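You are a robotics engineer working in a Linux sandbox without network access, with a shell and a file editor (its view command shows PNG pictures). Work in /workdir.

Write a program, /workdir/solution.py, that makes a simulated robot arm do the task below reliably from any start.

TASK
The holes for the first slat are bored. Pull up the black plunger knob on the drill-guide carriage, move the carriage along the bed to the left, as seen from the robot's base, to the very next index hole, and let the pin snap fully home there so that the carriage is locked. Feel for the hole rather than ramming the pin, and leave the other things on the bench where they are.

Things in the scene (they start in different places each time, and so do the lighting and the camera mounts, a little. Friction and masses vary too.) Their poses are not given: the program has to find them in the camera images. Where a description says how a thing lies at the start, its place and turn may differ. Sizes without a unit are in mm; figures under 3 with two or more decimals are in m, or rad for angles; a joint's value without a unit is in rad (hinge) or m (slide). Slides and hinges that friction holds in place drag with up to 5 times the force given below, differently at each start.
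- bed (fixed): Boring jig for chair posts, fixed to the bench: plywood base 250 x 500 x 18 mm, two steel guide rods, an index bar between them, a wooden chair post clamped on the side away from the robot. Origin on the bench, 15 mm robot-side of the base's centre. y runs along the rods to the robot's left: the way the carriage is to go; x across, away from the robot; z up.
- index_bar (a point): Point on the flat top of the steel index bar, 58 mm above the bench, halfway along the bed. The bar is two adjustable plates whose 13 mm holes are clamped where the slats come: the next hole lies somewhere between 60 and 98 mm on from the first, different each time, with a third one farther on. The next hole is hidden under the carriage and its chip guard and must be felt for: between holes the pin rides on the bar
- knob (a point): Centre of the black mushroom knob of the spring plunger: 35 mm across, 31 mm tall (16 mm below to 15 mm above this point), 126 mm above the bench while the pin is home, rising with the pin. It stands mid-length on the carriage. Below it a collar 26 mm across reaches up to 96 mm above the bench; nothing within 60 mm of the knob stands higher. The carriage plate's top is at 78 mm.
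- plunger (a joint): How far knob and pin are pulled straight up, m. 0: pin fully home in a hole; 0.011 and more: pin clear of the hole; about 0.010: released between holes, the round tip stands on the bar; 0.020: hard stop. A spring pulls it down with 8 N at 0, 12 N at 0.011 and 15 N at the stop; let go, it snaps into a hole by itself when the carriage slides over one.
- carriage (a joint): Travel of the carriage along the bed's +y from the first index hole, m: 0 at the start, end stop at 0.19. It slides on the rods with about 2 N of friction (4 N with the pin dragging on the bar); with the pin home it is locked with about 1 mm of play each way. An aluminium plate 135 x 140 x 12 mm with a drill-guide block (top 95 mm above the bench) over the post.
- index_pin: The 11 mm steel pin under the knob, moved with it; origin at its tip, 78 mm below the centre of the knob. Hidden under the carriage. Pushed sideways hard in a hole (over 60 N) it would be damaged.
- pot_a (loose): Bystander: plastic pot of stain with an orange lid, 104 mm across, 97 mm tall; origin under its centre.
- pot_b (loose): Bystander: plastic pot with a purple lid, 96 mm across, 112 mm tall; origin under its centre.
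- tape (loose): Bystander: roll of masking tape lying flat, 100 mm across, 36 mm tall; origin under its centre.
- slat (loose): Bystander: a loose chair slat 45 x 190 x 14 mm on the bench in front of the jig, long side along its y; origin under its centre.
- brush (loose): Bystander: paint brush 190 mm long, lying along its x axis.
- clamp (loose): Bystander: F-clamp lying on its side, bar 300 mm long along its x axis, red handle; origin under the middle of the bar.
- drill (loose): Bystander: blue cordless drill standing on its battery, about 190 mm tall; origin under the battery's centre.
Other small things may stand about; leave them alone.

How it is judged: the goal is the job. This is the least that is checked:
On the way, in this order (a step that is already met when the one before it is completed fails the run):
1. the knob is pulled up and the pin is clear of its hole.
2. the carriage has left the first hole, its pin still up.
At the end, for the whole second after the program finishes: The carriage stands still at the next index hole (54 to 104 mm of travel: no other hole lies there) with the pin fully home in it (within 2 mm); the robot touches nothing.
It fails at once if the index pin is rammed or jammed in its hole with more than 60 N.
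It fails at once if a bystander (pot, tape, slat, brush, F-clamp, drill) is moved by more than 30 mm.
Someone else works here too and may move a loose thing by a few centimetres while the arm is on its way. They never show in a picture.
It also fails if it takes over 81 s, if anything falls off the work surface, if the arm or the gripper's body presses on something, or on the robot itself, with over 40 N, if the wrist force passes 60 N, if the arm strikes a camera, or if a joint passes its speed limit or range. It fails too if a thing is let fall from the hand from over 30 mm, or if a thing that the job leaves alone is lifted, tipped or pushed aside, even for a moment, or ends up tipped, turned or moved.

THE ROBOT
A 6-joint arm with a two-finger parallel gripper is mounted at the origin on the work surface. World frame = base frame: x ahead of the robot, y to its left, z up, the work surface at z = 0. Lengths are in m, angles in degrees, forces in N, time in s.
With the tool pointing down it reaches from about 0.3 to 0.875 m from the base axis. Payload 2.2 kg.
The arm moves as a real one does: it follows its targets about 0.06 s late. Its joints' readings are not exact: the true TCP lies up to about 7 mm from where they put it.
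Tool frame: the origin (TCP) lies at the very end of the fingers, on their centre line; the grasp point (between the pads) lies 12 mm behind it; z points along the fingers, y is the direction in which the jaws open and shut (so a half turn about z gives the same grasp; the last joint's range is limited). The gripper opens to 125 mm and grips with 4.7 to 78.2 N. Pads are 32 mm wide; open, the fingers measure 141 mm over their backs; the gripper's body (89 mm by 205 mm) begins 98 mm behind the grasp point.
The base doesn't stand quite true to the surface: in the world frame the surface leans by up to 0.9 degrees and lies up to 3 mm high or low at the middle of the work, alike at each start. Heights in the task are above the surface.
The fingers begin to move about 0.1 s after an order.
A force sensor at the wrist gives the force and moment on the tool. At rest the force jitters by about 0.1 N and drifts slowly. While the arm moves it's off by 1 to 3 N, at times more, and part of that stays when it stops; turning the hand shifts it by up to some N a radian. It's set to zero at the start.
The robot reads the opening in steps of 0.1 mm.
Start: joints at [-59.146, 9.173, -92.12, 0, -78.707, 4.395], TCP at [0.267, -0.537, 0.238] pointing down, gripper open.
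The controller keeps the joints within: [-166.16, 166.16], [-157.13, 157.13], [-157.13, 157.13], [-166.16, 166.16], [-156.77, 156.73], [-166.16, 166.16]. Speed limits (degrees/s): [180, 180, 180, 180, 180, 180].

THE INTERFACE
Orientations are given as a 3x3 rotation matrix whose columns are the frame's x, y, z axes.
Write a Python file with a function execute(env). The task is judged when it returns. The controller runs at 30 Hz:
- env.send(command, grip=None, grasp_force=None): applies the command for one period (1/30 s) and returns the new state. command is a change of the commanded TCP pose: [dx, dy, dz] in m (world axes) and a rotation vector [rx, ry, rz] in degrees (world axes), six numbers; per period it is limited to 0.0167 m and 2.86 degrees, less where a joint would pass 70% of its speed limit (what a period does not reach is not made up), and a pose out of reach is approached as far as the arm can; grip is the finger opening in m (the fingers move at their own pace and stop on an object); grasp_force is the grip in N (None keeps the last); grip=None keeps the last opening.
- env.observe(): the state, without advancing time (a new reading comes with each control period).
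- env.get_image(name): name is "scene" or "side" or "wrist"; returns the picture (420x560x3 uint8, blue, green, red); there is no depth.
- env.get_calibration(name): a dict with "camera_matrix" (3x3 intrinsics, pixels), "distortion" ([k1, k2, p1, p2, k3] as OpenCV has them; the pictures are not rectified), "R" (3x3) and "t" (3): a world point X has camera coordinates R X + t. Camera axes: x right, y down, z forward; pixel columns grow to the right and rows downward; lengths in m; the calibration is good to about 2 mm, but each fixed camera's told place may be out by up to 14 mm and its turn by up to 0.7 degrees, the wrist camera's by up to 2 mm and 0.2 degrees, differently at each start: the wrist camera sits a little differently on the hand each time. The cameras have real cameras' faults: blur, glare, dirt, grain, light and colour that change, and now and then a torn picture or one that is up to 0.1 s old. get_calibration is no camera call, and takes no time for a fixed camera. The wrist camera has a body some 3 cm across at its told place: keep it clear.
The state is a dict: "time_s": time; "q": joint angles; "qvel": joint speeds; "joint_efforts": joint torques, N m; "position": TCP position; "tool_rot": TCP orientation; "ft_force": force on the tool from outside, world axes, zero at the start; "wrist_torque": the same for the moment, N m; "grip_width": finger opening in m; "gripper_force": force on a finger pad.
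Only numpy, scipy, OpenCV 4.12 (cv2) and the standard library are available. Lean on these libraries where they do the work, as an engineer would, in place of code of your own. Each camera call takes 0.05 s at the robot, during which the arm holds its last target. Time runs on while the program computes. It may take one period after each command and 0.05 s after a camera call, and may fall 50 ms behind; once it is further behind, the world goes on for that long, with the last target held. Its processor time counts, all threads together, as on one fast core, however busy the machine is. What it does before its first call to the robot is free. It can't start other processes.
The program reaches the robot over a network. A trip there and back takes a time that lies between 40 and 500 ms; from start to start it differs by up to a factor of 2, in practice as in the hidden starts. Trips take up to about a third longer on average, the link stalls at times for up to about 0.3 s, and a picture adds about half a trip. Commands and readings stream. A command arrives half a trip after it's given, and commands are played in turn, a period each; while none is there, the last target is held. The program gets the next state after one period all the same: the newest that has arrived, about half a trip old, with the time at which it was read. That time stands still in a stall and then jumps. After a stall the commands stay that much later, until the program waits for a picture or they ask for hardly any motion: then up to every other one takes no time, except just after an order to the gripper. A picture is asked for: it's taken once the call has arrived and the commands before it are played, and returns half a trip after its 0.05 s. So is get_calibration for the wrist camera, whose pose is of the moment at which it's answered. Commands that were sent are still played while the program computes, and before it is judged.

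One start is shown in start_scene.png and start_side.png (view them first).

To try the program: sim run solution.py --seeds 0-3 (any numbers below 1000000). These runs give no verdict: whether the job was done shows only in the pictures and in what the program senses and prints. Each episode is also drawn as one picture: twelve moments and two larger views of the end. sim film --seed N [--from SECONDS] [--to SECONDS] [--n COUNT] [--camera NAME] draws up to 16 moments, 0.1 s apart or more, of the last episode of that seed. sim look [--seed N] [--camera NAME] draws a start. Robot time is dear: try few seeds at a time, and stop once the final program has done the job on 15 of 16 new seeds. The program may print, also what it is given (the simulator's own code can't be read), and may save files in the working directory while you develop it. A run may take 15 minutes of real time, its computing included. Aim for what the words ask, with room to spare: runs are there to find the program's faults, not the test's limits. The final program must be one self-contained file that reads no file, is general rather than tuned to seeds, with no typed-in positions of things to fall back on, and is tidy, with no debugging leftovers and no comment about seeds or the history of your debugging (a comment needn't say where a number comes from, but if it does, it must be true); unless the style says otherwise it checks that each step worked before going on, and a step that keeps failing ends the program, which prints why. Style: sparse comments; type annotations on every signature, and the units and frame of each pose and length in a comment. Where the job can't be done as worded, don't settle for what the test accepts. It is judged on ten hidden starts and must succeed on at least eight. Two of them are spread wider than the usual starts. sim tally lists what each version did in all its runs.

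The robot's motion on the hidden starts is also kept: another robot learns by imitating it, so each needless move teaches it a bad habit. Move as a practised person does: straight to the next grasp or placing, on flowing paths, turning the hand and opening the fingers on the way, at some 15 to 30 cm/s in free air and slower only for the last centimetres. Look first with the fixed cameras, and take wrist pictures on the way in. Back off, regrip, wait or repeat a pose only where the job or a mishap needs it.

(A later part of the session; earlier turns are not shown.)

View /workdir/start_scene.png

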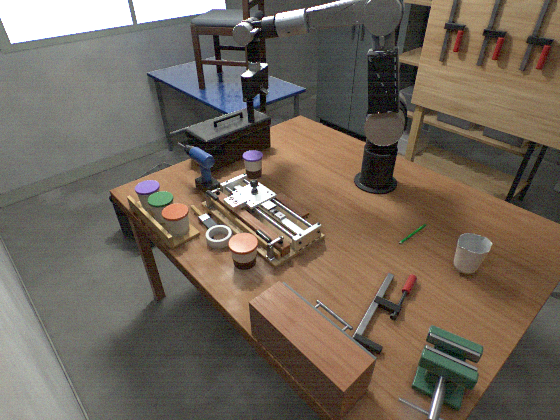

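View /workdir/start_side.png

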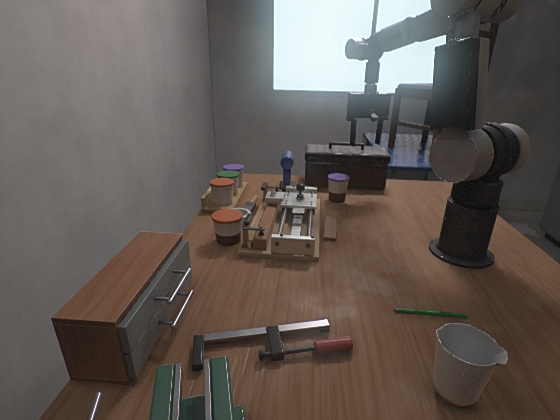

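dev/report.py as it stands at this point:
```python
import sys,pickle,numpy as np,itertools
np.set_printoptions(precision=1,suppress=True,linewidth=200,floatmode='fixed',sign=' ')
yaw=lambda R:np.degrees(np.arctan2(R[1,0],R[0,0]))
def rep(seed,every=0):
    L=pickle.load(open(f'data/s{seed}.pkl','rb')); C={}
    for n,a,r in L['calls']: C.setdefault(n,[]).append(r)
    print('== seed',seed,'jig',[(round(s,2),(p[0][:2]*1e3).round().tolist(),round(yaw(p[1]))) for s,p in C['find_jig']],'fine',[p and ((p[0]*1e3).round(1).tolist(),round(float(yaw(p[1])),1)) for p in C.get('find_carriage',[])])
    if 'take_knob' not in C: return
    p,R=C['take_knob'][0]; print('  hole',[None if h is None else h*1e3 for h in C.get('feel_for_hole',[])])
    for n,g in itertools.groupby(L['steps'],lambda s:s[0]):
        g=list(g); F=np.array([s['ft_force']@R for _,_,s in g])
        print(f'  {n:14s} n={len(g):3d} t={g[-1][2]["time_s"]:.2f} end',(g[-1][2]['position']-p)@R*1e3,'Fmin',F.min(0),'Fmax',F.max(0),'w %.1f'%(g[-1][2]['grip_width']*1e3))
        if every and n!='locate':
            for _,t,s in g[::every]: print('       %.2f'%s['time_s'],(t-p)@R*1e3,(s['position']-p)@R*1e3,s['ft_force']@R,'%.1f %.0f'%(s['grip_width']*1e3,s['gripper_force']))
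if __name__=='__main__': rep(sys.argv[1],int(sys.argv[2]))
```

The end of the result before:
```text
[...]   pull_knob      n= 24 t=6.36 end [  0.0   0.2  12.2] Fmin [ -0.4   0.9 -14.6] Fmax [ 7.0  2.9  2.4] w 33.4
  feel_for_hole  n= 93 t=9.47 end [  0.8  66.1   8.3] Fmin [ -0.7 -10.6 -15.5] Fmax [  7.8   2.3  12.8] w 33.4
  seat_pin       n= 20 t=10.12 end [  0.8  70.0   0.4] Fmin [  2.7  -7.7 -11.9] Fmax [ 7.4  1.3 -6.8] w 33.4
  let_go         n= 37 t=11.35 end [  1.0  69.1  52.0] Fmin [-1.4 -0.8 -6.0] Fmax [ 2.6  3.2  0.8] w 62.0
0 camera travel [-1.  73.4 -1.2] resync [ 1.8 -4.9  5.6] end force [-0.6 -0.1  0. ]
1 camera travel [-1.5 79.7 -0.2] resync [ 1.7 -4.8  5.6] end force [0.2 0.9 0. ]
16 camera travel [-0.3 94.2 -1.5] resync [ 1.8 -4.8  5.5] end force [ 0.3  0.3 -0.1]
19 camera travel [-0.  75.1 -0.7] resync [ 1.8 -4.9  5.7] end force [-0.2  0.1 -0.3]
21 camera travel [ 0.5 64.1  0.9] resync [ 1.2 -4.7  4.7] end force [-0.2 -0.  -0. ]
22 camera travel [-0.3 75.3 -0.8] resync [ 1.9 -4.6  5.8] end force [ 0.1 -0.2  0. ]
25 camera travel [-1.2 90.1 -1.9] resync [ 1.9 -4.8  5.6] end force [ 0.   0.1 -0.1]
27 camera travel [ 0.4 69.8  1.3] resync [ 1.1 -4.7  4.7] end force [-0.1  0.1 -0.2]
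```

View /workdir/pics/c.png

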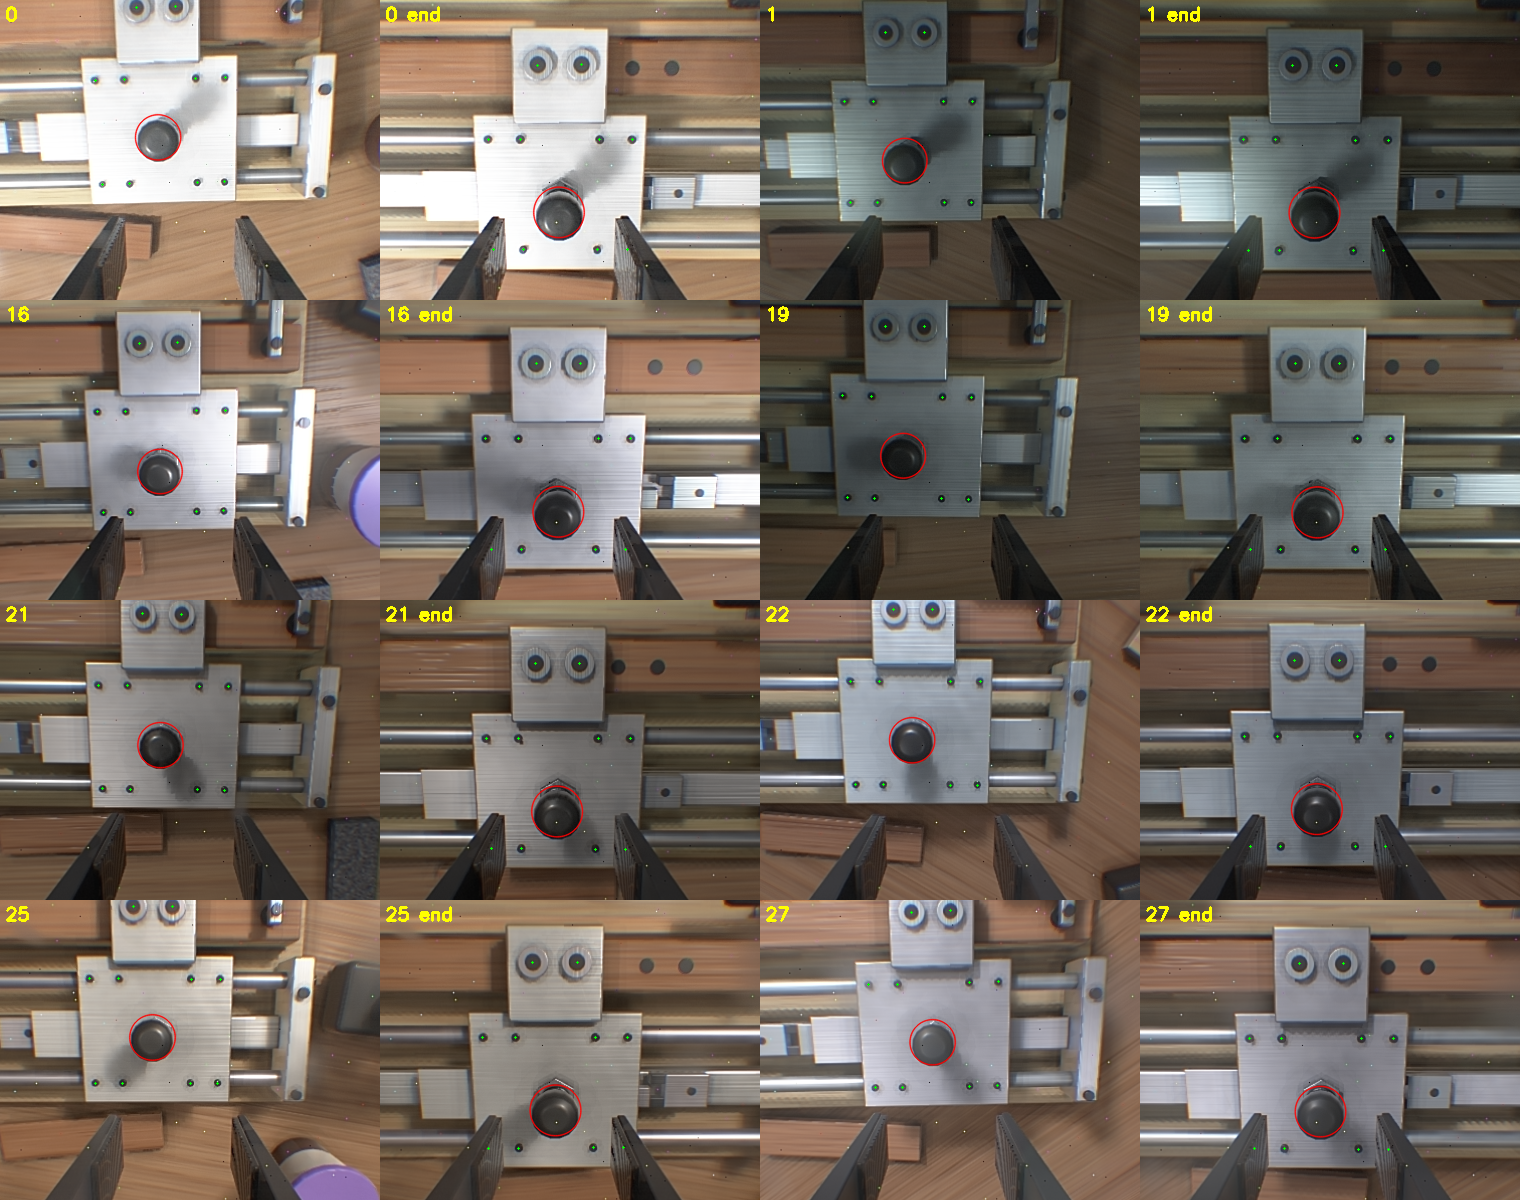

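```bash
cd /workdir; python3 dev/report.py 22 3 | sed -n '25,175p'
```

```bash
cd /workdir; for s in 21 19 27; do python3 dev/report.py $s 3 | sed -n '/feel_for/,/let_go/p'; done; python3 dev/report.py 27 2 | sed -n '/grip_knob/,/pull_knob/p'
```

```text
       6.14 [ 0.2 -0.0  0.1] [-0.1 -0.6 -0.1] [-0.2  0.2 -0.2] 48.9 0
  pull_knob      n= 28 t=7.16 end [ 0.2 -0.1 13.4] Fmin [ -0.5  -3.8 -14.7] Fmax [ 5.0  2.2  2.1] w 33.4
       6.25 [ 0.2 -0.0  0.2] [ 0.0 -0.0  0.0] [-0.5  1.7  0.2] 34.1 10
       6.35 [ 0.1 -0.0  2.0] [ 0.0 -0.0  0.0] [-0.5  1.7  1.1] 33.6 27
       6.46 [ 0.1 -0.0  7.1] [ 0.0 -0.0  0.0] [-0.4  1.8  1.4] 33.4 45
       6.54 [ 0.0 -0.0 13.0] [ 0.0 -0.0  0.0] [-0.3  2.1  1.2] 33.4 45
       6.66 [ 0.0 -0.0 17.2] [ 0.0 -0.0  0.0] [-0.3  1.9  1.2] 33.4 45
       6.76 [  0.0   0.0  18.0] [ 0.0 -0.0  0.0] [-0.3  1.9  1.3] 33.4 45
       6.86 [  0.0   0.0  18.0] [ 0.0 -0.0  0.1] [ 0.5  0.8 -2.2] 33.4 45
       6.95 [  0.0   0.0  18.0] [-0.0 -0.0  0.8] [  5.0  -3.5 -12.6] 33.4 45
       7.05 [  0.0   0.0  18.0] [ 0.1 -0.0  7.6] [  3.9  -3.2 -14.0] 33.4 45
       7.16 [  0.0   0.0  18.0] [ 0.2 -0.1 13.4] [  3.9  -3.2 -14.7] 33.4 45
  feel_for_hole  n=185 t=13.32 end [   1.2  104.7   10.7] Fmin [  0.9 -11.8 -16.2] Fmax [ 4.4 -3.0 -6.2] w 33.4
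       7.18 [-0.0  0.3 18.0] [ 0.2 -0.1 14.4] [  4.1  -3.0 -14.7] 33.4 45
       7.27 [-0.0  2.8 18.0] [ 0.2 -0.1 15.5] [  4.4  -3.4 -15.1] 33.4 45
       7.38 [  0.0   7.8  18.0] [ 0.2 -0.1 15.6] [  4.4  -3.4 -15.0] 33.4 45
       7.48 [  0.0  13.8  18.0] [ 0.2 -0.1 15.6] [  4.3  -3.4 -15.2] 33.4 45
       7.59 [-0.0 19.8 18.0] [ 0.2 -0.1 16.3] [  3.2  -6.7 -16.0] 33.4 45
       7.68 [-0.0 25.8 18.0] [  0.2   0.8  17.6] [  3.4 -11.8 -15.8] 33.4 45
       7.79 [  0.0  31.8  18.0] [  0.3   7.3  17.8] [  3.8  -9.6 -15.6] 33.4 45
       7.89 [  0.0  37.6  15.7] [  0.4  13.4  17.8] [  3.7 -10.2 -15.6] 33.4 45
       7.99 [-0.0 42.1 12.9] [  0.4  19.5  17.9] [  4.0  -9.8 -15.7] 33.4 45
       8.07 [  0.0  45.4  10.8] [  0.5  24.5  18.0] [  3.6  -9.5 -15.8] 33.4 45
       8.18 [-0.0 47.8  9.2] [  0.5  30.8  17.8] [  2.9  -9.1 -14.2] 33.4 45
       8.29 [-0.0 49.5  8.1] [  0.5  36.5  14.5] [  3.5  -9.2 -13.5] 33.4 45
       8.39 [-0.0 50.9  7.8] [  0.5  40.2  12.2] [  2.9  -9.2 -12.9] 33.4 45
       8.49 [-0.0 52.2  7.8] [  0.6  42.7  10.6] [  2.8  -9.0 -11.0] 33.4 45
       8.59 [  0.0  53.5   7.8] [  0.6  43.6  10.6] [  1.3 -10.4  -6.6] 33.4 45
       8.68 [  0.0  54.8   7.8] [  0.6  44.3  10.6] [  1.1 -10.5  -6.2] 33.4 45
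       8.79 [  0.0  56.1   7.8] [  0.6  45.6  10.6] [  1.1 -10.4  -6.6] 33.4 45
       8.89 [-0.0 57.4  7.8] [  0.6  46.9  10.6] [  1.0 -10.7  -6.7] 33.4 45
       8.99 [-0.0 58.7  7.8] [  0.6  48.3  10.6] [  1.4 -10.6  -7.0] 33.4 45
       9.08 [-0.0 60.0  7.8] [  0.6  49.5  10.6] [  1.2 -10.5  -7.0] 33.4 45
       9.19 [  0.0  61.3   7.8] [  0.7  50.9  10.6] [  1.5 -10.1  -6.9] 33.4 45
       9.29 [  0.0  62.6   7.8] [  0.7  52.2  10.6] [  1.5 -10.5  -7.1] 33.4 45
       9.37 [-0.0 63.9  7.8] [  0.7  53.2  10.6] [  1.4 -10.6  -7.1] 33.4 45
       9.48 [-0.0 65.2  7.8] [  0.7  54.7  10.6] [  1.6 -10.6  -6.9] 33.4 45
       9.59 [  0.0  66.5   7.8] [  0.7  56.1  10.6] [  1.3 -10.6  -7.0] 33.4 45
       9.68 [  0.0  67.8   7.8] [  0.7  57.2  10.6] [  1.5 -10.3  -7.2] 33.4 45
       9.79 [-0.0 69.1  7.8] [  0.7  58.7  10.6] [  1.3 -10.6  -7.2] 33.4 45
       9.89 [-0.0 70.4  7.8] [  0.7  60.0  10.6] [  1.5 -10.4  -7.0] 33.4 45
       9.99 [  0.0  71.7   7.8] [  0.8  61.3  10.6] [  1.6 -10.8  -7.2] 33.4 45
       10.09 [  0.0  73.0   7.8] [  0.8  62.6  10.6] [  1.8 -10.6  -7.2] 33.4 45
       10.19 [-0.0 74.3  7.8] [  0.8  63.9  10.6] [  1.6 -10.4  -7.2] 33.4 45
       10.28 [-0.0 75.6  7.8] [  0.8  65.1  10.6] [  1.5 -10.6  -7.4] 33.4 45
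       10.38 [  0.0  76.9   7.8] [  0.8  66.4  10.6] [  1.5 -10.7  -7.6] 33.4 45
       10.49 [-0.0 78.2  7.8] [  0.8  68.1  10.5] [ 1.8 -9.7 -8.0] 33.4 45
       10.59 [-0.0 79.5  7.8] [  0.8  70.1   9.9] [  2.9  -8.7 -11.0] 33.4 45
       10.69 [  0.0  80.8   7.8] [  0.8  71.4   9.3] [  3.4  -9.6 -12.5] 33.4 45
       10.77 [  0.0  82.1   7.8] [  0.8  72.3   9.3] [  3.2  -9.6 -12.2] 33.4 45
       10.89 [-0.0 83.4  7.8] [  0.8  74.0   9.3] [  3.1  -9.6 -12.3] 33.4 45
       10.99 [-0.0 84.7  7.8] [  0.8  75.3   9.3] [  3.3  -9.5 -12.6] 33.4 45
       11.09 [  0.0  86.0   7.8] [  0.9  76.6   9.3] [  3.5  -9.3 -12.6] 33.4 45
       11.19 [  0.0  87.3   7.8] [  0.9  77.3   9.6] [  2.9 -10.6 -11.8] 33.4 45
       11.29 [-0.0 88.6  7.8] [  0.9  78.1  10.0] [  2.1 -11.8 -10.3] 33.4 45
       11.39 [  0.0  89.9   7.8] [  0.9  79.2  10.4] [  1.8 -11.8  -9.0] 33.4 45
       11.49 [  0.0  91.2   7.8] [  0.9  80.6  10.6] [  1.7 -10.9  -7.8] 33.4 45
       11.57 [-0.0 92.5  7.8] [  1.0  81.9  10.7] [  1.7 -10.4  -7.9] 33.4 45
       11.69 [-0.0 93.8  7.8] [  1.0  83.5  10.7] [  1.7 -10.6  -7.6] 33.4 45
       11.78 [  0.0  95.1   7.8] [  1.0  84.7  10.7] [  1.9 -10.6  -7.8] 33.4 45
       11.88 [  0.0  96.4   7.8] [  1.0  86.0  10.7] [  1.8 -10.7  -7.6] 33.4 45
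       11.98 [-0.0 97.7  7.8] [  1.0  87.3  10.7] [  1.5 -10.4  -7.7] 33.4 45
       12.09 [-0.0 99.0  7.8] [  1.0  88.7  10.7] [  1.7 -10.5  -7.9] 33.4 45
       12.18 [   0.0  100.3    7.8] [  1.0  89.9  10.7] [  2.0 -10.3  -7.9] 33.4 45
       12.28 [   0.0  101.6    7.8] [  1.0  91.2  10.7] [  1.8 -10.5  -8.0] 33.4 45
       12.39 [ -0.0 102.9   7.8] [  1.1  92.6  10.7] [  1.7 -10.5  -8.0] 33.4 45
       12.49 [ -0.0 104.2   7.8] [  1.1  93.9  10.7] [  1.5 -10.4  -7.8] 33.4 45
       12.58 [   0.0  105.5    7.8] [  1.1  95.1  10.7] [  1.8 -10.4  -7.8] 33.4 45
       12.69 [ -0.0 106.8   7.8] [  1.1  96.5  10.7] [  1.8 -10.3  -8.0] 33.4 45
       12.78 [ -0.0 108.1   7.8] [  1.1  97.7  10.7] [  1.8 -10.4  -8.1] 33.4 45
       12.89 [   0.0  109.4    7.8] [  1.1  99.2  10.7] [  1.8 -10.3  -7.9] 33.4 45
       12.99 [   0.0  110.7    7.8] [   1.1  100.5   10.7] [  2.0 -10.2  -7.9] 33.4 45
       13.09 [ -0.0 112.0   7.8] [   1.1  101.8   10.7] [  1.8 -10.3  -8.1] 33.4 45
       13.18 [ -0.0 113.3   7.8] [   1.2  102.9   10.7] [  1.9 -10.4  -8.2] 33.4 45
       13.29 [   0.0  114.6    7.8] [   1.2  104.4   10.7] [  1.9 -10.3  -7.9] 33.4 45
  pull_knob      n= 17 t=13.89 end [   1.2  109.6   12.0] Fmin [  1.9 -10.4 -15.1] Fmax [ 5.1 -3.8 -7.9] w 33.4
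       13.35 [   0.0  115.0    7.8] [   1.2  105.1   10.7] [  1.9 -10.1  -8.2] 33.4 45
       13.44 [   0.0  113.8    9.0] [   1.2  106.3   10.7] [  2.0 -10.3  -8.0] 33.4 45
       13.56 [ -0.0 110.5  12.3] [   1.2  107.9   10.7] [  2.0 -10.2  -8.2] 33.4 45
       13.66 [ -0.0 106.8  15.9] [   1.2  109.2   10.7] [  2.0 -10.1  -8.2] 33.4 45
       13.76 [ -0.0 104.9  17.8] [   1.2  109.5   10.7] [ 2.4 -8.4 -8.0] 33.4 45
       13.86 [ -0.0 104.7  18.0] [   1.2  109.6   11.2] [  5.0  -5.7 -15.1] 33.4 45
  index_carriage n= 44 t=15.36 end [  0.7  53.7  15.2] Fmin [  4.9  -1.9 -15.6] Fmax [  6.7  11.3 -14.2] w 33.4
       13.92 [ -0.0 104.7  18.0] [   1.2  109.6   12.9] [  5.3  -1.9 -15.0] 33.4 45
       14.03 [ -0.0 103.3  18.0] [   1.2  109.6   15.7] [  5.9   4.9 -15.5] 33.4 45
       14.12 [  0.0  98.8  18.0] [   1.2  109.6   16.6] [  6.0   6.3 -15.4] 33.4 45
       14.21 [-0.0 92.9 18.0] [   1.2  109.6   16.6] [  6.0   6.1 -15.2] 33.4 45
       14.32 [-0.0 87.0 18.0] [   1.2  109.6   16.6] [  5.9   7.0 -14.9] 33.4 45
       14.42 [  0.0  81.1  18.0] [   1.2  108.8   16.2] [  6.3  11.3 -14.8] 33.4 45
       14.53 [-0.0 75.2 18.0] [   1.1  102.4   16.0] [  5.6   9.1 -14.7] 33.4 45
       14.62 [-0.0 69.4 18.0] [  1.1  96.9  15.9] [  6.2   9.3 -14.8] 33.4 45
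       14.72 [-0.0 63.5 18.0] [  1.0  90.5  15.8] [  5.5   9.6 -14.9] 33.4 45
       14.82 [  0.0  57.6  18.0] [  1.0  85.2  15.7] [  5.8   9.7 -14.4] 33.4 45
       14.92 [  0.0  51.7  18.0] [  0.9  79.4  15.6] [  5.1   9.5 -14.9] 33.4 45
       15.03 [-0.0 45.8 18.0] [  0.8  73.1  15.5] [  5.6   9.8 -14.8] 33.4 45
       15.12 [  0.0  39.9  18.0] [  0.8  67.8  15.5] [  4.9   9.3 -14.4] 33.4 45
       15.22 [-0.0 35.4 18.0] [  0.7  61.5  15.3] [  5.3   9.1 -14.5] 33.4 45
       15.32 [-0.0 34.0 18.0] [  0.7  55.7  15.3] [  5.0   9.6 -14.6] 33.4 45
  feel_for_hole  n= 89 t=18.32 end [  0.8  71.5   8.9] Fmin [  0.3 -11.3 -14.7] Fmax [ 4.9  9.3 -3.4] w 33.4
       15.39 [  0.0  34.3  17.8] [  0.6  51.8  15.2] [  4.9   9.3 -14.2] 33.4 45
       15.49 [  0.0  36.8  16.1] [  0.6  46.1  15.1] [  4.8   8.9 -14.3] 33.4 45
       15.59 [-0.0 41.2 13.0] [  0.5  41.9  15.0] [  4.5   7.7 -14.0] 33.4 45
       15.68 [-0.0 44.7 10.5] [  0.5  41.3  15.0] [  4.4   8.2 -14.4] 33.4 45
       15.78 [  0.0  47.3   8.7] [  0.5  41.3  14.9] [  4.7   7.4 -13.7] 33.4 45
       15.89 [-0.0 49.2  7.4] [  0.5  41.3  13.1] [  3.8  -0.6 -12.8] 33.4 45
       15.99 [-0.0 50.6  6.8] [  0.5  41.2  11.5] [  3.0  -7.5 -12.8] 33.4 45
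       16.09 [  0.0  51.9   6.8] [  0.6  41.6  10.6] [ 2.3 -9.8 -8.6] 33.4 45
       16.19 [  0.0  53.2   6.8] [  0.6  42.7  10.6] [  0.9 -10.4  -5.8] 33.4 45
       16.29 [  0.0  54.5   6.9] [  0.6  43.3  10.6] [  0.3 -11.2  -3.4] 33.4 45
       16.39 [-0.0 55.8  6.9] [  0.6  44.5  10.6] [  0.6 -11.0  -4.0] 33.4 45
       16.49 [-0.0 57.1  7.0] [  0.6  45.8  10.6] [  0.4 -10.9  -4.0] 33.4 45
       16.58 [-0.0 58.4  7.0] [  0.6  47.0  10.6] [  0.8 -10.7  -4.3] 33.4 45
       16.69 [  0.0  59.7   7.0] [  0.6  48.6  10.6] [  1.0 -10.4  -4.6] 33.4 45
       16.78 [  0.0  61.0   7.0] [  0.6  49.8  10.6] [  1.1 -10.8  -4.7] 33.4 45
       16.89 [  0.0  62.3   7.0] [  0.7  51.2  10.6] [  1.0 -10.8  -5.3] 33.4 45
       16.99 [-0.0 63.6  7.0] [  0.7  52.5  10.6] [  0.8 -11.0  -5.2] 33.4 45
       17.08 [-0.0 64.9  7.1] [  0.7  53.7  10.6] [  1.1 -11.0  -5.1] 33.4 45
       17.18 [  0.0  66.2   7.1] [  0.7  54.9  10.6] [  1.0 -10.8  -5.1] 33.4 45
       17.28 [  0.0  67.5   7.1] [  0.7  56.3  10.6] [  1.0 -10.9  -5.3] 33.4 45
       17.39 [-0.0 68.8  7.1] [  0.7  57.7  10.6] [  1.2 -10.7  -5.5] 33.4 45
       17.49 [  0.0  70.1   7.1] [  0.7  59.0  10.6] [  1.0 -10.8  -5.5] 33.4 45
       17.58 [  0.0  71.4   7.1] [  0.7  60.2  10.6] [  1.2 -10.9  -5.5] 33.4 45
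       17.68 [-0.0 72.7  7.1] [  0.8  61.4  10.6] [  1.3 -11.0  -5.5] 33.4 45
       17.79 [-0.0 74.0  7.1] [  0.8  63.0  10.6] [  1.2 -11.0  -5.2] 33.4 45
       17.89 [  0.0  75.3   7.1] [  0.8  64.3  10.6] [  1.1 -10.8  -5.2] 33.4 45
       17.99 [  0.0  76.6   7.1] [  0.8  65.6  10.6] [  1.2 -10.6  -5.7] 33.4 45
       18.08 [-0.0 77.9  7.1] [  0.8  66.8  10.6] [  1.0 -10.5  -5.6] 33.4 45
       18.19 [-0.0 79.2  7.1] [  0.8  68.8  10.3] [ 1.7 -9.1 -7.0] 33.4 45
       18.28 [  0.0  80.5   7.1] [  0.8  70.9   9.3] [  3.3  -8.4 -11.4] 33.4 45
  seat_pin       n= 19 t=18.95 end [  0.7  75.1   0.7] Fmin [  1.6  -9.8 -12.6] Fmax [ 4.3 -0.4 -1.7] w 33.4
       18.36 [-0.0 80.9  7.0] [  0.8  71.8   8.8] [  3.8  -9.7 -12.4] 33.4 45
       18.46 [  0.0  79.1   5.1] [  0.8  73.1   8.8] [  3.6  -9.7 -11.8] 33.4 45
       18.55 [  0.0  75.8   1.5] [  0.8  74.3   8.8] [  3.7  -9.8 -12.2] 33.4 45
       18.66 [ 0.0 74.1 -0.4] [  0.8  75.7   8.8] [  3.5  -9.3 -12.5] 33.4 45
       18.76 [ 0.0 74.0 -0.5] [  0.8  76.0   8.4] [  2.9  -7.4 -10.7] 33.4 45
       18.86 [ 0.0 74.0 -0.5] [  0.8  75.4   6.1] [ 1.6 -2.4 -4.2] 33.4 45
       18.95 [ 0.0 74.0 -0.5] [  0.7  75.1   0.7] [ 4.3 -0.4 -7.8] 33.4 45
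  let_go         n= 39 t=20.26 end [  0.5  72.1  50.2] Fmin [-1.3 -1.7 -7.6] Fmax [ 3.9  4.4  0.9] w 62.0
       18.99 [ 0.0 74.0 -0.5] [  0.7  75.0   0.4] [ 2.8  1.4 -7.6] 33.4 45
       19.08 [ 0.0 74.0 -0.5] [  0.7  75.0   0.2] [ 3.1  2.4 -1.8] 33.4 45
       19.18 [ 0.0 74.0 -0.5] [  0.7  75.0   0.2] [ 3.6  3.0 -1.8] 33.4 45
       19.29 [ 0.0 74.0 -0.5] [  0.7  74.9   0.2] [ 3.8  4.2  0.2] 33.4 45
       19.38 [ 0.0 74.0 -0.5] [-0.3 74.1  0.2] [-0.9 -1.3  0.6] 37.9 0
       19.49 [ 0.0 74.0 -0.3] [-1.1 73.1  0.1] [ 0.2  0.2  0.2] 58.7 0
       19.59 [  0.0  74.0   2.4] [-1.0 72.7 -0.1] [-0.1 -0.4  0.1] 61.6 0
       19.69 [-0.0 74.0 11.2] [-0.8 72.7 -0.2] [ 0.0 -0.1  0.1] 62.0 0
       19.79 [  0.0  74.0  25.9] [-0.8 72.7 -0.3] [ 0.1 -0.0 -0.1] 62.0 0
       19.88 [  0.0  74.0  43.0] [-0.8 72.6 -0.2] [ 0.2 -0.4 -0.5] 62.0 0
       19.99 [  0.0  74.0  57.8] [-2.2 73.6  5.0] [-0.7  0.0 -2.1] 62.0 0
       20.07 [  0.0  74.0  66.6] [-1.7 73.4 14.9] [ 0.2  0.0 -2.1] 62.0 0
       20.19 [  0.0  74.0  69.3] [-0.0 72.5 38.1] [ 0.0 -0.2 -0.4] 62.0 0
```

```text
  feel_for_hole  n= 81 t=9.30 end [  0.7  61.0   8.8] Fmin [ -1.2 -12.1 -16.4] Fmax [ 4.8 -1.0 -1.2] w 33.4
       6.62 [-0.0  0.3 18.0] [  0.1   0.3  14.2] [  4.5  -1.0 -15.1] 33.4 45
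       6.72 [  0.0   2.8  18.0] [  0.2   0.3  16.0] [  4.6  -1.3 -15.2] 33.4 45
       6.83 [  0.0   7.8  18.0] [  0.2   0.3  16.1] [  4.6  -1.2 -15.0] 33.4 45
       6.93 [  0.0  13.8  18.0] [  0.2   0.3  16.1] [  4.8  -1.2 -15.0] 33.4 45
       7.03 [  0.0  19.8  18.0] [  0.2   0.3  16.2] [  4.1  -4.5 -16.1] 33.4 45
       7.12 [  0.0  25.8  18.0] [  0.2   0.8  17.3] [  2.1 -10.1 -15.9] 33.4 45
       7.22 [  0.0  31.8  18.0] [  0.2   6.4  17.4] [  2.5  -7.5 -15.5] 33.4 45
       7.33 [-0.0 37.6 15.7] [  0.3  12.1  17.4] [  2.9  -8.3 -16.0] 33.4 45
       7.39 [  0.0  42.1  12.9] [  0.3  15.9  17.5] [  3.1  -9.0 -15.8] 33.4 45
       7.53 [-0.0 45.4 10.8] [  0.4  24.5  17.5] [  2.9  -8.7 -15.7] 33.4 45
       7.62 [  0.0  47.8   9.2] [  0.5  30.1  17.5] [  2.8  -7.2 -15.9] 33.4 45
       7.72 [  0.0  49.5   8.1] [  0.5  31.9  17.3] [  3.2  -9.1 -14.4] 33.4 45
       7.82 [-0.0 50.9  7.8] [  0.5  36.3  15.0] [  3.2  -6.7 -13.8] 33.4 45
       7.92 [  0.0  52.2   7.8] [  0.5  40.4  12.5] [  3.4  -8.1 -12.7] 33.4 45
       8.03 [-0.0 53.5  7.8] [  0.5  43.5  10.8] [  3.0  -8.2 -12.7] 33.4 45
       8.13 [  0.0  54.8   7.8] [  0.5  45.2  10.3] [ 1.2 -8.6 -6.8] 33.4 45
       8.22 [  0.0  56.1   7.8] [  0.6  46.1  10.3] [ 0.5 -9.3 -3.8] 33.4 45
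       8.33 [-0.0 57.4  7.8] [  0.6  47.2  10.3] [-0.3 -9.8 -2.2] 33.4 45
       8.43 [  0.0  58.7   7.8] [  0.6  48.3  10.3] [-0.5 -9.7 -1.6] 33.4 45
       8.53 [-0.0 60.0  7.8] [  0.6  49.6  10.2] [-0.7 -9.8 -1.7] 33.4 45
       8.62 [-0.0 61.3  7.8] [  0.6  50.8  10.2] [-0.6 -9.7 -1.8] 33.4 45
       8.73 [  0.0  62.6   7.8] [  0.6  52.2  10.2] [-1.0 -9.8 -1.8] 33.4 45
       8.83 [-0.0 63.9  7.7] [  0.6  53.5  10.2] [ -0.9 -10.0  -1.6] 33.4 45
       8.93 [  0.0  65.2   7.7] [  0.6  54.7  10.2] [-1.0 -9.8 -1.3] 33.4 45
       9.03 [  0.0  66.5   7.7] [  0.7  56.0  10.2] [-1.0 -9.9 -1.4] 33.4 45
       9.12 [-0.0 67.8  7.7] [  0.7  57.4  10.2] [-1.0 -9.4 -1.4] 33.4 45
       9.22 [  0.0  69.1   7.7] [  0.7  59.4   9.7] [ 0.6 -5.5 -5.5] 33.4 45
  seat_pin       n= 22 t=10.01 end [  0.6  65.0   0.1] Fmin [ -1.1  -8.2 -12.2] Fmax [ 3.6  1.1 -0.9] w 33.4
       9.33 [  0.0  69.9   7.5] [  0.7  61.2   8.6] [  3.1  -7.5 -11.4] 33.4 45
       9.42 [-0.0 68.4  5.4] [  0.7  62.2   8.4] [  3.5  -8.1 -12.2] 33.4 45
       9.53 [  0.0  65.5   1.2] [  0.7  63.6   8.4] [  3.6  -8.0 -12.0] 33.4 45
       9.63 [ 0.0 64.0 -0.9] [  0.7  65.0   8.3] [  3.4  -8.1 -12.1] 33.4 45
       9.72 [ 0.0 63.9 -1.0] [  0.7  66.1   8.3] [  3.5  -7.9 -11.9] 33.4 45
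       9.82 [ 0.0 63.9 -1.0] [  0.7  66.3   7.8] [ 1.1 -5.3 -5.8] 33.4 45
       9.93 [ 0.0 63.9 -1.0] [  0.7  65.2   4.5] [ 0.4 -1.7 -1.4] 33.4 45
       10.01 [ 0.0 63.9 -1.0] [  0.6  65.0   0.1] [ 2.4  1.1 -8.7] 33.4 45
  let_go         n= 40 t=11.36 end [  1.2  62.6  39.6] Fmin [-1.1 -1.2 -5.5] Fmax [ 1.1  4.8  0.7] w 62.0
  feel_for_hole  n=104 t=11.88 end [  0.6  73.1   5.9] Fmin [ -0.4 -11.7 -15.3] Fmax [ 9.7 -0.7 17.4] w 33.4
       8.44 [  0.0   0.3  18.0] [  0.1   0.4  14.0] [  7.1  -4.6 -14.7] 33.4 45
       8.54 [-0.0  2.8 18.0] [  0.1   0.4  14.3] [  7.4  -4.6 -14.4] 33.4 45
       8.66 [  0.0   7.8  18.0] [  0.1   0.4  14.3] [  7.5  -4.6 -14.7] 33.4 45
       8.75 [-0.0 13.8 18.0] [  0.1   0.4  14.3] [  7.5  -4.6 -14.8] 33.4 45
       8.82 [  0.0  19.8  18.0] [  0.1   0.4  14.3] [  7.5  -4.7 -14.7] 33.4 45
       8.94 [-0.0 25.8 18.0] [  0.1   0.4  14.3] [  7.5  -4.6 -14.7] 33.4 45
       9.05 [  0.0  31.8  18.0] [  0.1   1.0  14.4] [  7.4  -7.2 -15.2] 33.4 45
       9.11 [-0.0 37.6 15.7] [  0.2   3.3  14.5] [  7.0  -6.0 -15.1] 33.4 45
       9.24 [-0.0 42.1 12.9] [  0.2  10.3  14.7] [  7.5  -5.2 -15.0] 33.4 45
       9.36 [-0.0 45.4 10.8] [  0.3  17.1  14.7] [  8.8  -4.5 -15.3] 33.4 45
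       9.45 [-0.0 47.8  9.2] [  0.3  22.4  14.8] [  9.7  -5.5 -14.9] 33.4 45
       9.53 [-0.0 49.5  8.1] [  0.3  27.5  14.8] [  9.3  -4.9 -15.2] 33.4 45
       9.63 [-0.0 50.9  7.8] [  0.4  33.5  14.6] [  8.3  -5.4 -13.4] 33.4 45
       9.76 [-0.0 52.2  7.8] [  0.4  39.9  10.7] [  8.7  -5.2 -12.4] 33.4 45
       9.85 [  0.0  53.5   7.8] [  0.4  42.4  10.2] [ 5.5 -8.2  0.4] 33.4 45
       9.95 [-0.0 54.8  7.8] [  0.5  44.3  10.1] [ 2.8 -9.6  8.6] 33.4 45
       10.05 [-0.0 56.1  7.7] [  0.5  45.7  10.1] [  0.9 -11.0  14.7] 33.4 45
       10.16 [  0.0  57.4   7.7] [  0.5  46.9  10.1] [ -0.1 -11.7  17.0] 33.4 45
       10.23 [  0.0  58.7   7.6] [  0.5  48.1  10.0] [ -0.4 -10.6  16.1] 33.4 45
       10.36 [-0.0 60.0  7.6] [  0.5  49.5  10.0] [  0.0 -11.5  15.6] 33.4 45
       10.42 [  0.0  61.3   7.6] [  0.5  50.2  10.0] [  0.4 -11.6  15.7] 33.4 45
       10.54 [  0.0  62.6   7.5] [  0.5  51.7  10.0] [  0.1 -11.4  16.0] 33.4 45
       10.64 [-0.0 63.9  7.5] [  0.5  53.0   9.9] [  0.1 -11.1  16.2] 33.4 45
       10.75 [  0.0  65.2   7.5] [  0.6  54.4   9.9] [  0.2 -11.3  16.3] 33.4 45
       10.85 [  0.0  66.5   7.5] [  0.6  55.7   9.9] [  0.1 -11.2  16.4] 33.4 45
       10.91 [-0.0 67.8  7.5] [  0.6  56.4   9.9] [  0.0 -11.4  16.7] 33.4 45
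       11.03 [  0.0  69.1   7.5] [  0.6  58.0   9.9] [  0.1 -11.5  16.8] 33.4 45
       11.15 [  0.0  70.4   7.4] [  0.6  59.6   9.9] [  0.1 -11.7  17.1] 33.4 45
       11.22 [-0.0 71.7  7.4] [  0.6  60.4   9.9] [  0.1 -11.6  17.3] 33.4 45
       11.32 [  0.0  73.0   7.4] [  0.6  61.8   9.9] [  0.3 -11.3  17.3] 33.4 45
       11.44 [  0.0  74.3   7.4] [  0.6  63.3   9.9] [  0.2 -11.6  17.1] 33.4 45
       11.54 [-0.0 75.6  7.4] [  0.6  64.6   9.9] [  0.2 -11.5  17.3] 33.4 45
       11.66 [  0.0  76.9   7.4] [  0.7  66.1   9.9] [  0.3 -11.4  17.3] 33.4 45
       11.74 [  0.0  78.2   7.4] [  0.7  67.2   9.9] [  0.2 -11.4  17.1] 33.4 45
       11.83 [-0.0 79.5  7.4] [  0.7  71.0   8.8] [ 2.4 -3.1 -1.1] 33.4 45
  seat_pin       n= 22 t=12.62 end [  0.6  75.6   0.4] Fmin [  5.4 -11.2 -12.9] Fmax [ 9.3 -2.1 -6.6] w 33.4
       11.91 [-0.0 79.9  7.2] [  0.6  73.1   5.5] [  7.2  -2.1 -12.9] 33.4 45
       12.02 [-0.0 78.5  5.0] [  0.6  73.8   5.2] [  8.4  -4.8 -11.5] 33.4 45
       12.11 [-0.0 75.8  0.9] [  0.6  74.5   5.0] [  9.0  -5.0 -10.8] 33.4 45
       12.20 [-0.0 74.4 -1.3] [  0.6  75.6   5.0] [  9.3  -5.7 -11.4] 33.4 45
       12.31 [-0.0 74.4 -1.3] [  0.6  75.7   5.0] [  9.1  -8.9 -10.1] 33.4 45
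       12.41 [-0.0 74.4 -1.3] [  0.6  75.8   4.9] [  8.7 -11.2  -8.8] 33.4 45
       12.52 [-0.0 74.4 -1.3] [  0.6  75.8   4.2] [  6.9 -10.7  -7.5] 33.4 45
       12.62 [-0.0 74.4 -1.3] [  0.6  75.6   0.4] [ 5.4 -3.7 -7.0] 33.4 45
  let_go         n= 44 t=14.08 end [-1.9 73.4 13.5] Fmin [-1.5 -2.1 -2.3] Fmax [  3.7   0.5  11.9] w 62.0
  feel_for_hole  n= 93 t=9.47 end [  0.8  66.1   8.3] Fmin [ -0.7 -10.6 -15.5] Fmax [  7.8   2.3  12.8] w 33.4
       6.39 [  0.0   0.3  18.0] [  0.0   0.2  13.5] [  5.2   2.0 -15.0] 33.4 45
       6.50 [-0.0  2.8 18.0] [  0.0   0.2  15.1] [  5.0   2.1 -14.8] 33.4 45
       6.59 [  0.0   7.8  18.0] [  0.0   0.2  15.0] [  5.3   2.2 -14.9] 33.4 45
       6.70 [-0.0 13.8 18.0] [  0.0   0.2  15.0] [  5.2   2.0 -15.3] 33.4 45
       6.80 [-0.0 19.8 18.0] [  0.0   0.3  15.3] [  6.1  -5.0 -15.3] 33.4 45
       6.89 [-0.0 25.8 18.0] [  0.0   3.1  15.3] [  6.5  -5.8 -15.0] 33.4 45
       7.00 [-0.0 31.8 18.0] [  0.1   9.2  15.3] [  6.4  -6.2 -14.9] 33.4 45
       7.10 [-0.0 37.6 15.7] [  0.2  15.3  15.4] [  7.1  -6.0 -15.0] 33.4 45
       7.20 [  0.0  42.1  12.9] [  0.3  21.3  15.4] [  7.6  -5.8 -14.8] 33.4 45
       7.30 [-0.0 45.4 10.8] [  0.3  27.2  15.5] [  7.8  -5.8 -14.9] 33.4 45
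       7.39 [-0.0 47.8  9.2] [  0.4  32.8  14.2] [  6.6  -5.0 -12.6] 33.4 45
       7.50 [-0.0 49.5  8.1] [  0.4  37.6  10.7] [  7.2  -5.4 -12.4] 33.4 45
       7.60 [-0.0 50.9  7.8] [  0.5  40.2  10.1] [ 4.4 -7.6 -0.5] 33.4 45
       7.70 [  0.0  52.2   7.7] [  0.5  42.1  10.0] [ 1.6 -8.7  6.2] 33.4 45
       7.78 [-0.0 53.5  7.7] [  0.5  43.2  10.0] [ 0.3 -9.7 10.3] 33.4 45
       7.78 [-0.0 54.8  7.6] [  0.5  43.2  10.0] [ 0.3 -9.7 10.3] 33.4 45
       7.98 [  0.0  56.1   7.6] [  0.6  45.7  10.0] [-0.1 -9.8 11.9] 33.4 45
       8.09 [-0.0 57.4  7.6] [  0.6  46.2  10.0] [-0.6 -9.2 11.8] 33.4 45
       8.19 [-0.0 58.7  7.5] [  0.6  46.6  10.0] [ -0.4 -10.4  12.1] 33.4 45
       8.29 [  0.0  60.0   7.5] [  0.6  48.1   9.9] [-0.2 -9.3 11.9] 33.4 45
       8.38 [-0.0 61.3  7.5] [  0.6  49.5   9.9] [-0.5 -8.9 11.7] 33.4 45
       8.50 [-0.0 62.6  7.5] [  0.6  50.7   9.9] [ -0.2 -10.2  12.1] 33.4 45
       8.59 [  0.0  63.9   7.4] [  0.7  51.9   9.8] [ -0.2 -10.1  11.8] 33.4 45
       8.70 [  0.0  65.2   7.4] [  0.7  53.3   9.8] [ -0.2 -10.1  12.1] 33.4 45
       8.79 [  0.0  66.5   7.4] [  0.7  54.5   9.8] [-0.3 -9.9 11.9] 33.4 45
       8.89 [  0.0  67.8   7.4] [  0.7  55.8   9.8] [-0.4 -9.9 12.2] 33.4 45
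       8.99 [-0.0 69.1  7.4] [  0.7  57.1   9.8] [ -0.4 -10.1  12.4] 33.4 45
       9.09 [-0.0 70.4  7.3] [  0.7  58.4   9.8] [-0.5 -9.9 12.6] 33.4 45
       9.18 [-0.0 71.7  7.3] [  0.8  59.5   9.8] [ -0.4 -10.1  12.7] 33.4 45
       9.30 [-0.0 73.0  7.3] [  0.8  61.1   9.8] [ -0.5 -10.0  12.7] 33.4 45
       9.39 [-0.0 74.3  7.3] [  0.8  62.5   9.7] [-0.5 -9.2 11.7] 33.4 45
  seat_pin       n= 20 t=10.12 end [  0.8  70.0   0.4] Fmin [  2.7  -7.7 -11.9] Fmax [ 7.4  1.3 -6.8] w 33.4
       9.50 [-0.0 75.1  7.2] [  0.8  67.3   6.7] [  4.8  -0.5 -10.1] 33.4 45
       9.60 [-0.0 73.5  5.0] [  0.8  67.9   6.0] [  6.6  -5.6 -11.2] 33.4 45
       9.69 [-0.0 70.5  0.9] [  0.8  68.8   5.7] [  7.3  -5.6 -11.9] 33.4 45
       9.79 [-0.0 68.9 -1.3] [  0.8  70.2   5.7] [  7.2  -5.6 -11.6] 33.4 45
       9.90 [-0.0 68.8 -1.3] [  0.8  70.4   5.7] [ 7.1 -7.7 -9.8] 33.4 45
       9.99 [-0.0 68.8 -1.3] [  0.8  70.4   5.0] [ 4.3 -6.4 -7.8] 33.4 45
       10.09 [-0.0 68.8 -1.3] [  0.8  70.1   1.4] [ 3.3 -0.1 -8.3] 33.4 45
  let_go         n= 37 t=11.35 end [  1.0  69.1  52.0] Fmin [-1.4 -0.8 -6.0] Fmax [ 2.6  3.2  0.8] w 62.0
  grip_knob      n= 51 t=5.57 end [ 0.0  0.0  0.0] Fmin [-4.7 -1.3 -5.3] Fmax [ 3.2  1.6  6.3] w 34.3
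       3.88 [-45.6  -5.4 115.3] [-45.5  -5.4 115.4] [-0.3  0.0 -0.2] 62.0 0
       3.95 [-45.2  -5.3 114.6] [-45.1  -5.3 115.8] [-0.3  0.1  0.0] 62.0 0
       4.03 [-43.6  -5.2 111.9] [-45.0  -5.3 116.0] [-0.3  0.0  0.0] 62.0 0
       4.10 [-40.1  -4.8 106.1] [-45.0  -5.3 116.1] [-0.4  0.1 -0.0] 62.0 0
       4.14 [-34.8  -4.3  97.0] [-44.9  -5.2 116.1] [-0.3  0.1 -0.1] 62.0 0
       4.23 [-28.6  -3.7  85.6] [-44.9  -5.3 116.0] [-0.3  0.2  0.5] 62.0 0
       4.29 [-22.5  -3.1  73.5] [-44.5  -5.4 115.1] [-0.8 -0.3  0.6] 62.0 0
       4.37 [-17.1  -2.5  61.6] [-41.5  -4.7 112.1] [-1.7  0.5  1.3] 62.0 0
       4.42 [-12.5  -2.1  50.3] [-36.8  -4.1 106.9] [-0.8  0.5  1.5] 62.0 0
       4.49 [-8.7 -1.7 39.4] [-30.9  -3.5  97.0] [-0.8  0.2  0.7] 62.0 0
       4.50 [-5.7 -1.4 29.0] [-30.1  -3.5  95.6] [-0.8  0.1  1.0] 62.0 0
       4.50 [-3.5 -1.2 19.2] [-30.1  -3.5  95.6] [-0.8  0.1  1.0] 62.0 0
       4.70 [-2.2 -1.1 10.8] [-13.7  -2.7  58.3] [ 2.9  0.5 -2.3] 62.0 0
       4.75 [-1.6 -1.0  4.5] [-15.0  -3.8  52.9] [ 1.1 -0.9 -5.3] 62.0 0
       4.83 [-1.5 -1.0  0.7] [-13.1  -2.2  54.6] [-4.7 -0.3  3.6] 62.0 0
       4.90 [-1.5 -1.0 -1.0] [-4.3 -0.2 47.3] [ 2.4  1.5  3.9] 62.0 0
       4.97 [-1.5 -1.0 -1.4] [-4.3 -0.9 34.0] [-1.2  0.3 -1.4] 62.0 0
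       5.03 [-1.5 -1.0 -1.4] [-1.7 -0.7 23.7] [ 0.8  0.5 -0.0] 62.0 0
       5.10 [-1.5 -1.0 -1.4] [-0.2 -0.7 14.5] [ 0.6  0.0  0.0] 62.0 0
       5.16 [-1.5 -1.0 -1.4] [-0.3 -0.8  7.8] [-0.0 -0.1 -0.6] 62.0 0
       5.22 [-1.5 -1.0 -1.4] [-0.7 -0.9  2.6] [-0.1  0.3 -1.1] 62.0 0
       5.30 [-1.5 -1.0 -1.4] [-0.7 -0.8  0.1] [-0.4  0.2 -0.5] 62.0 0
       5.36 [-1.5 -1.0 -1.4] [-0.3 -0.7 -0.1] [-0.2  0.2 -0.1] 62.0 0
       5.42 [-1.5 -1.0 -1.4] [ 0.1 -0.5  0.2] [ 0.0  0.2  0.3] 62.0 0
       5.49 [-1.5 -1.0 -1.4] [-0.1 -0.6 -0.1] [-0.6 -0.0 -0.2] 52.6 0
       5.57 [-1.5 -1.0 -1.4] [ 0.0  0.0  0.0] [-0.5 -1.3  1.9] 34.3 7
  pull_knob      n= 24 t=6.36 end [  0.0   0.2  12.2] Fmin [ -0.4   0.9 -14.6] Fmax [ 7.0  2.9  2.4] w 33.4
```

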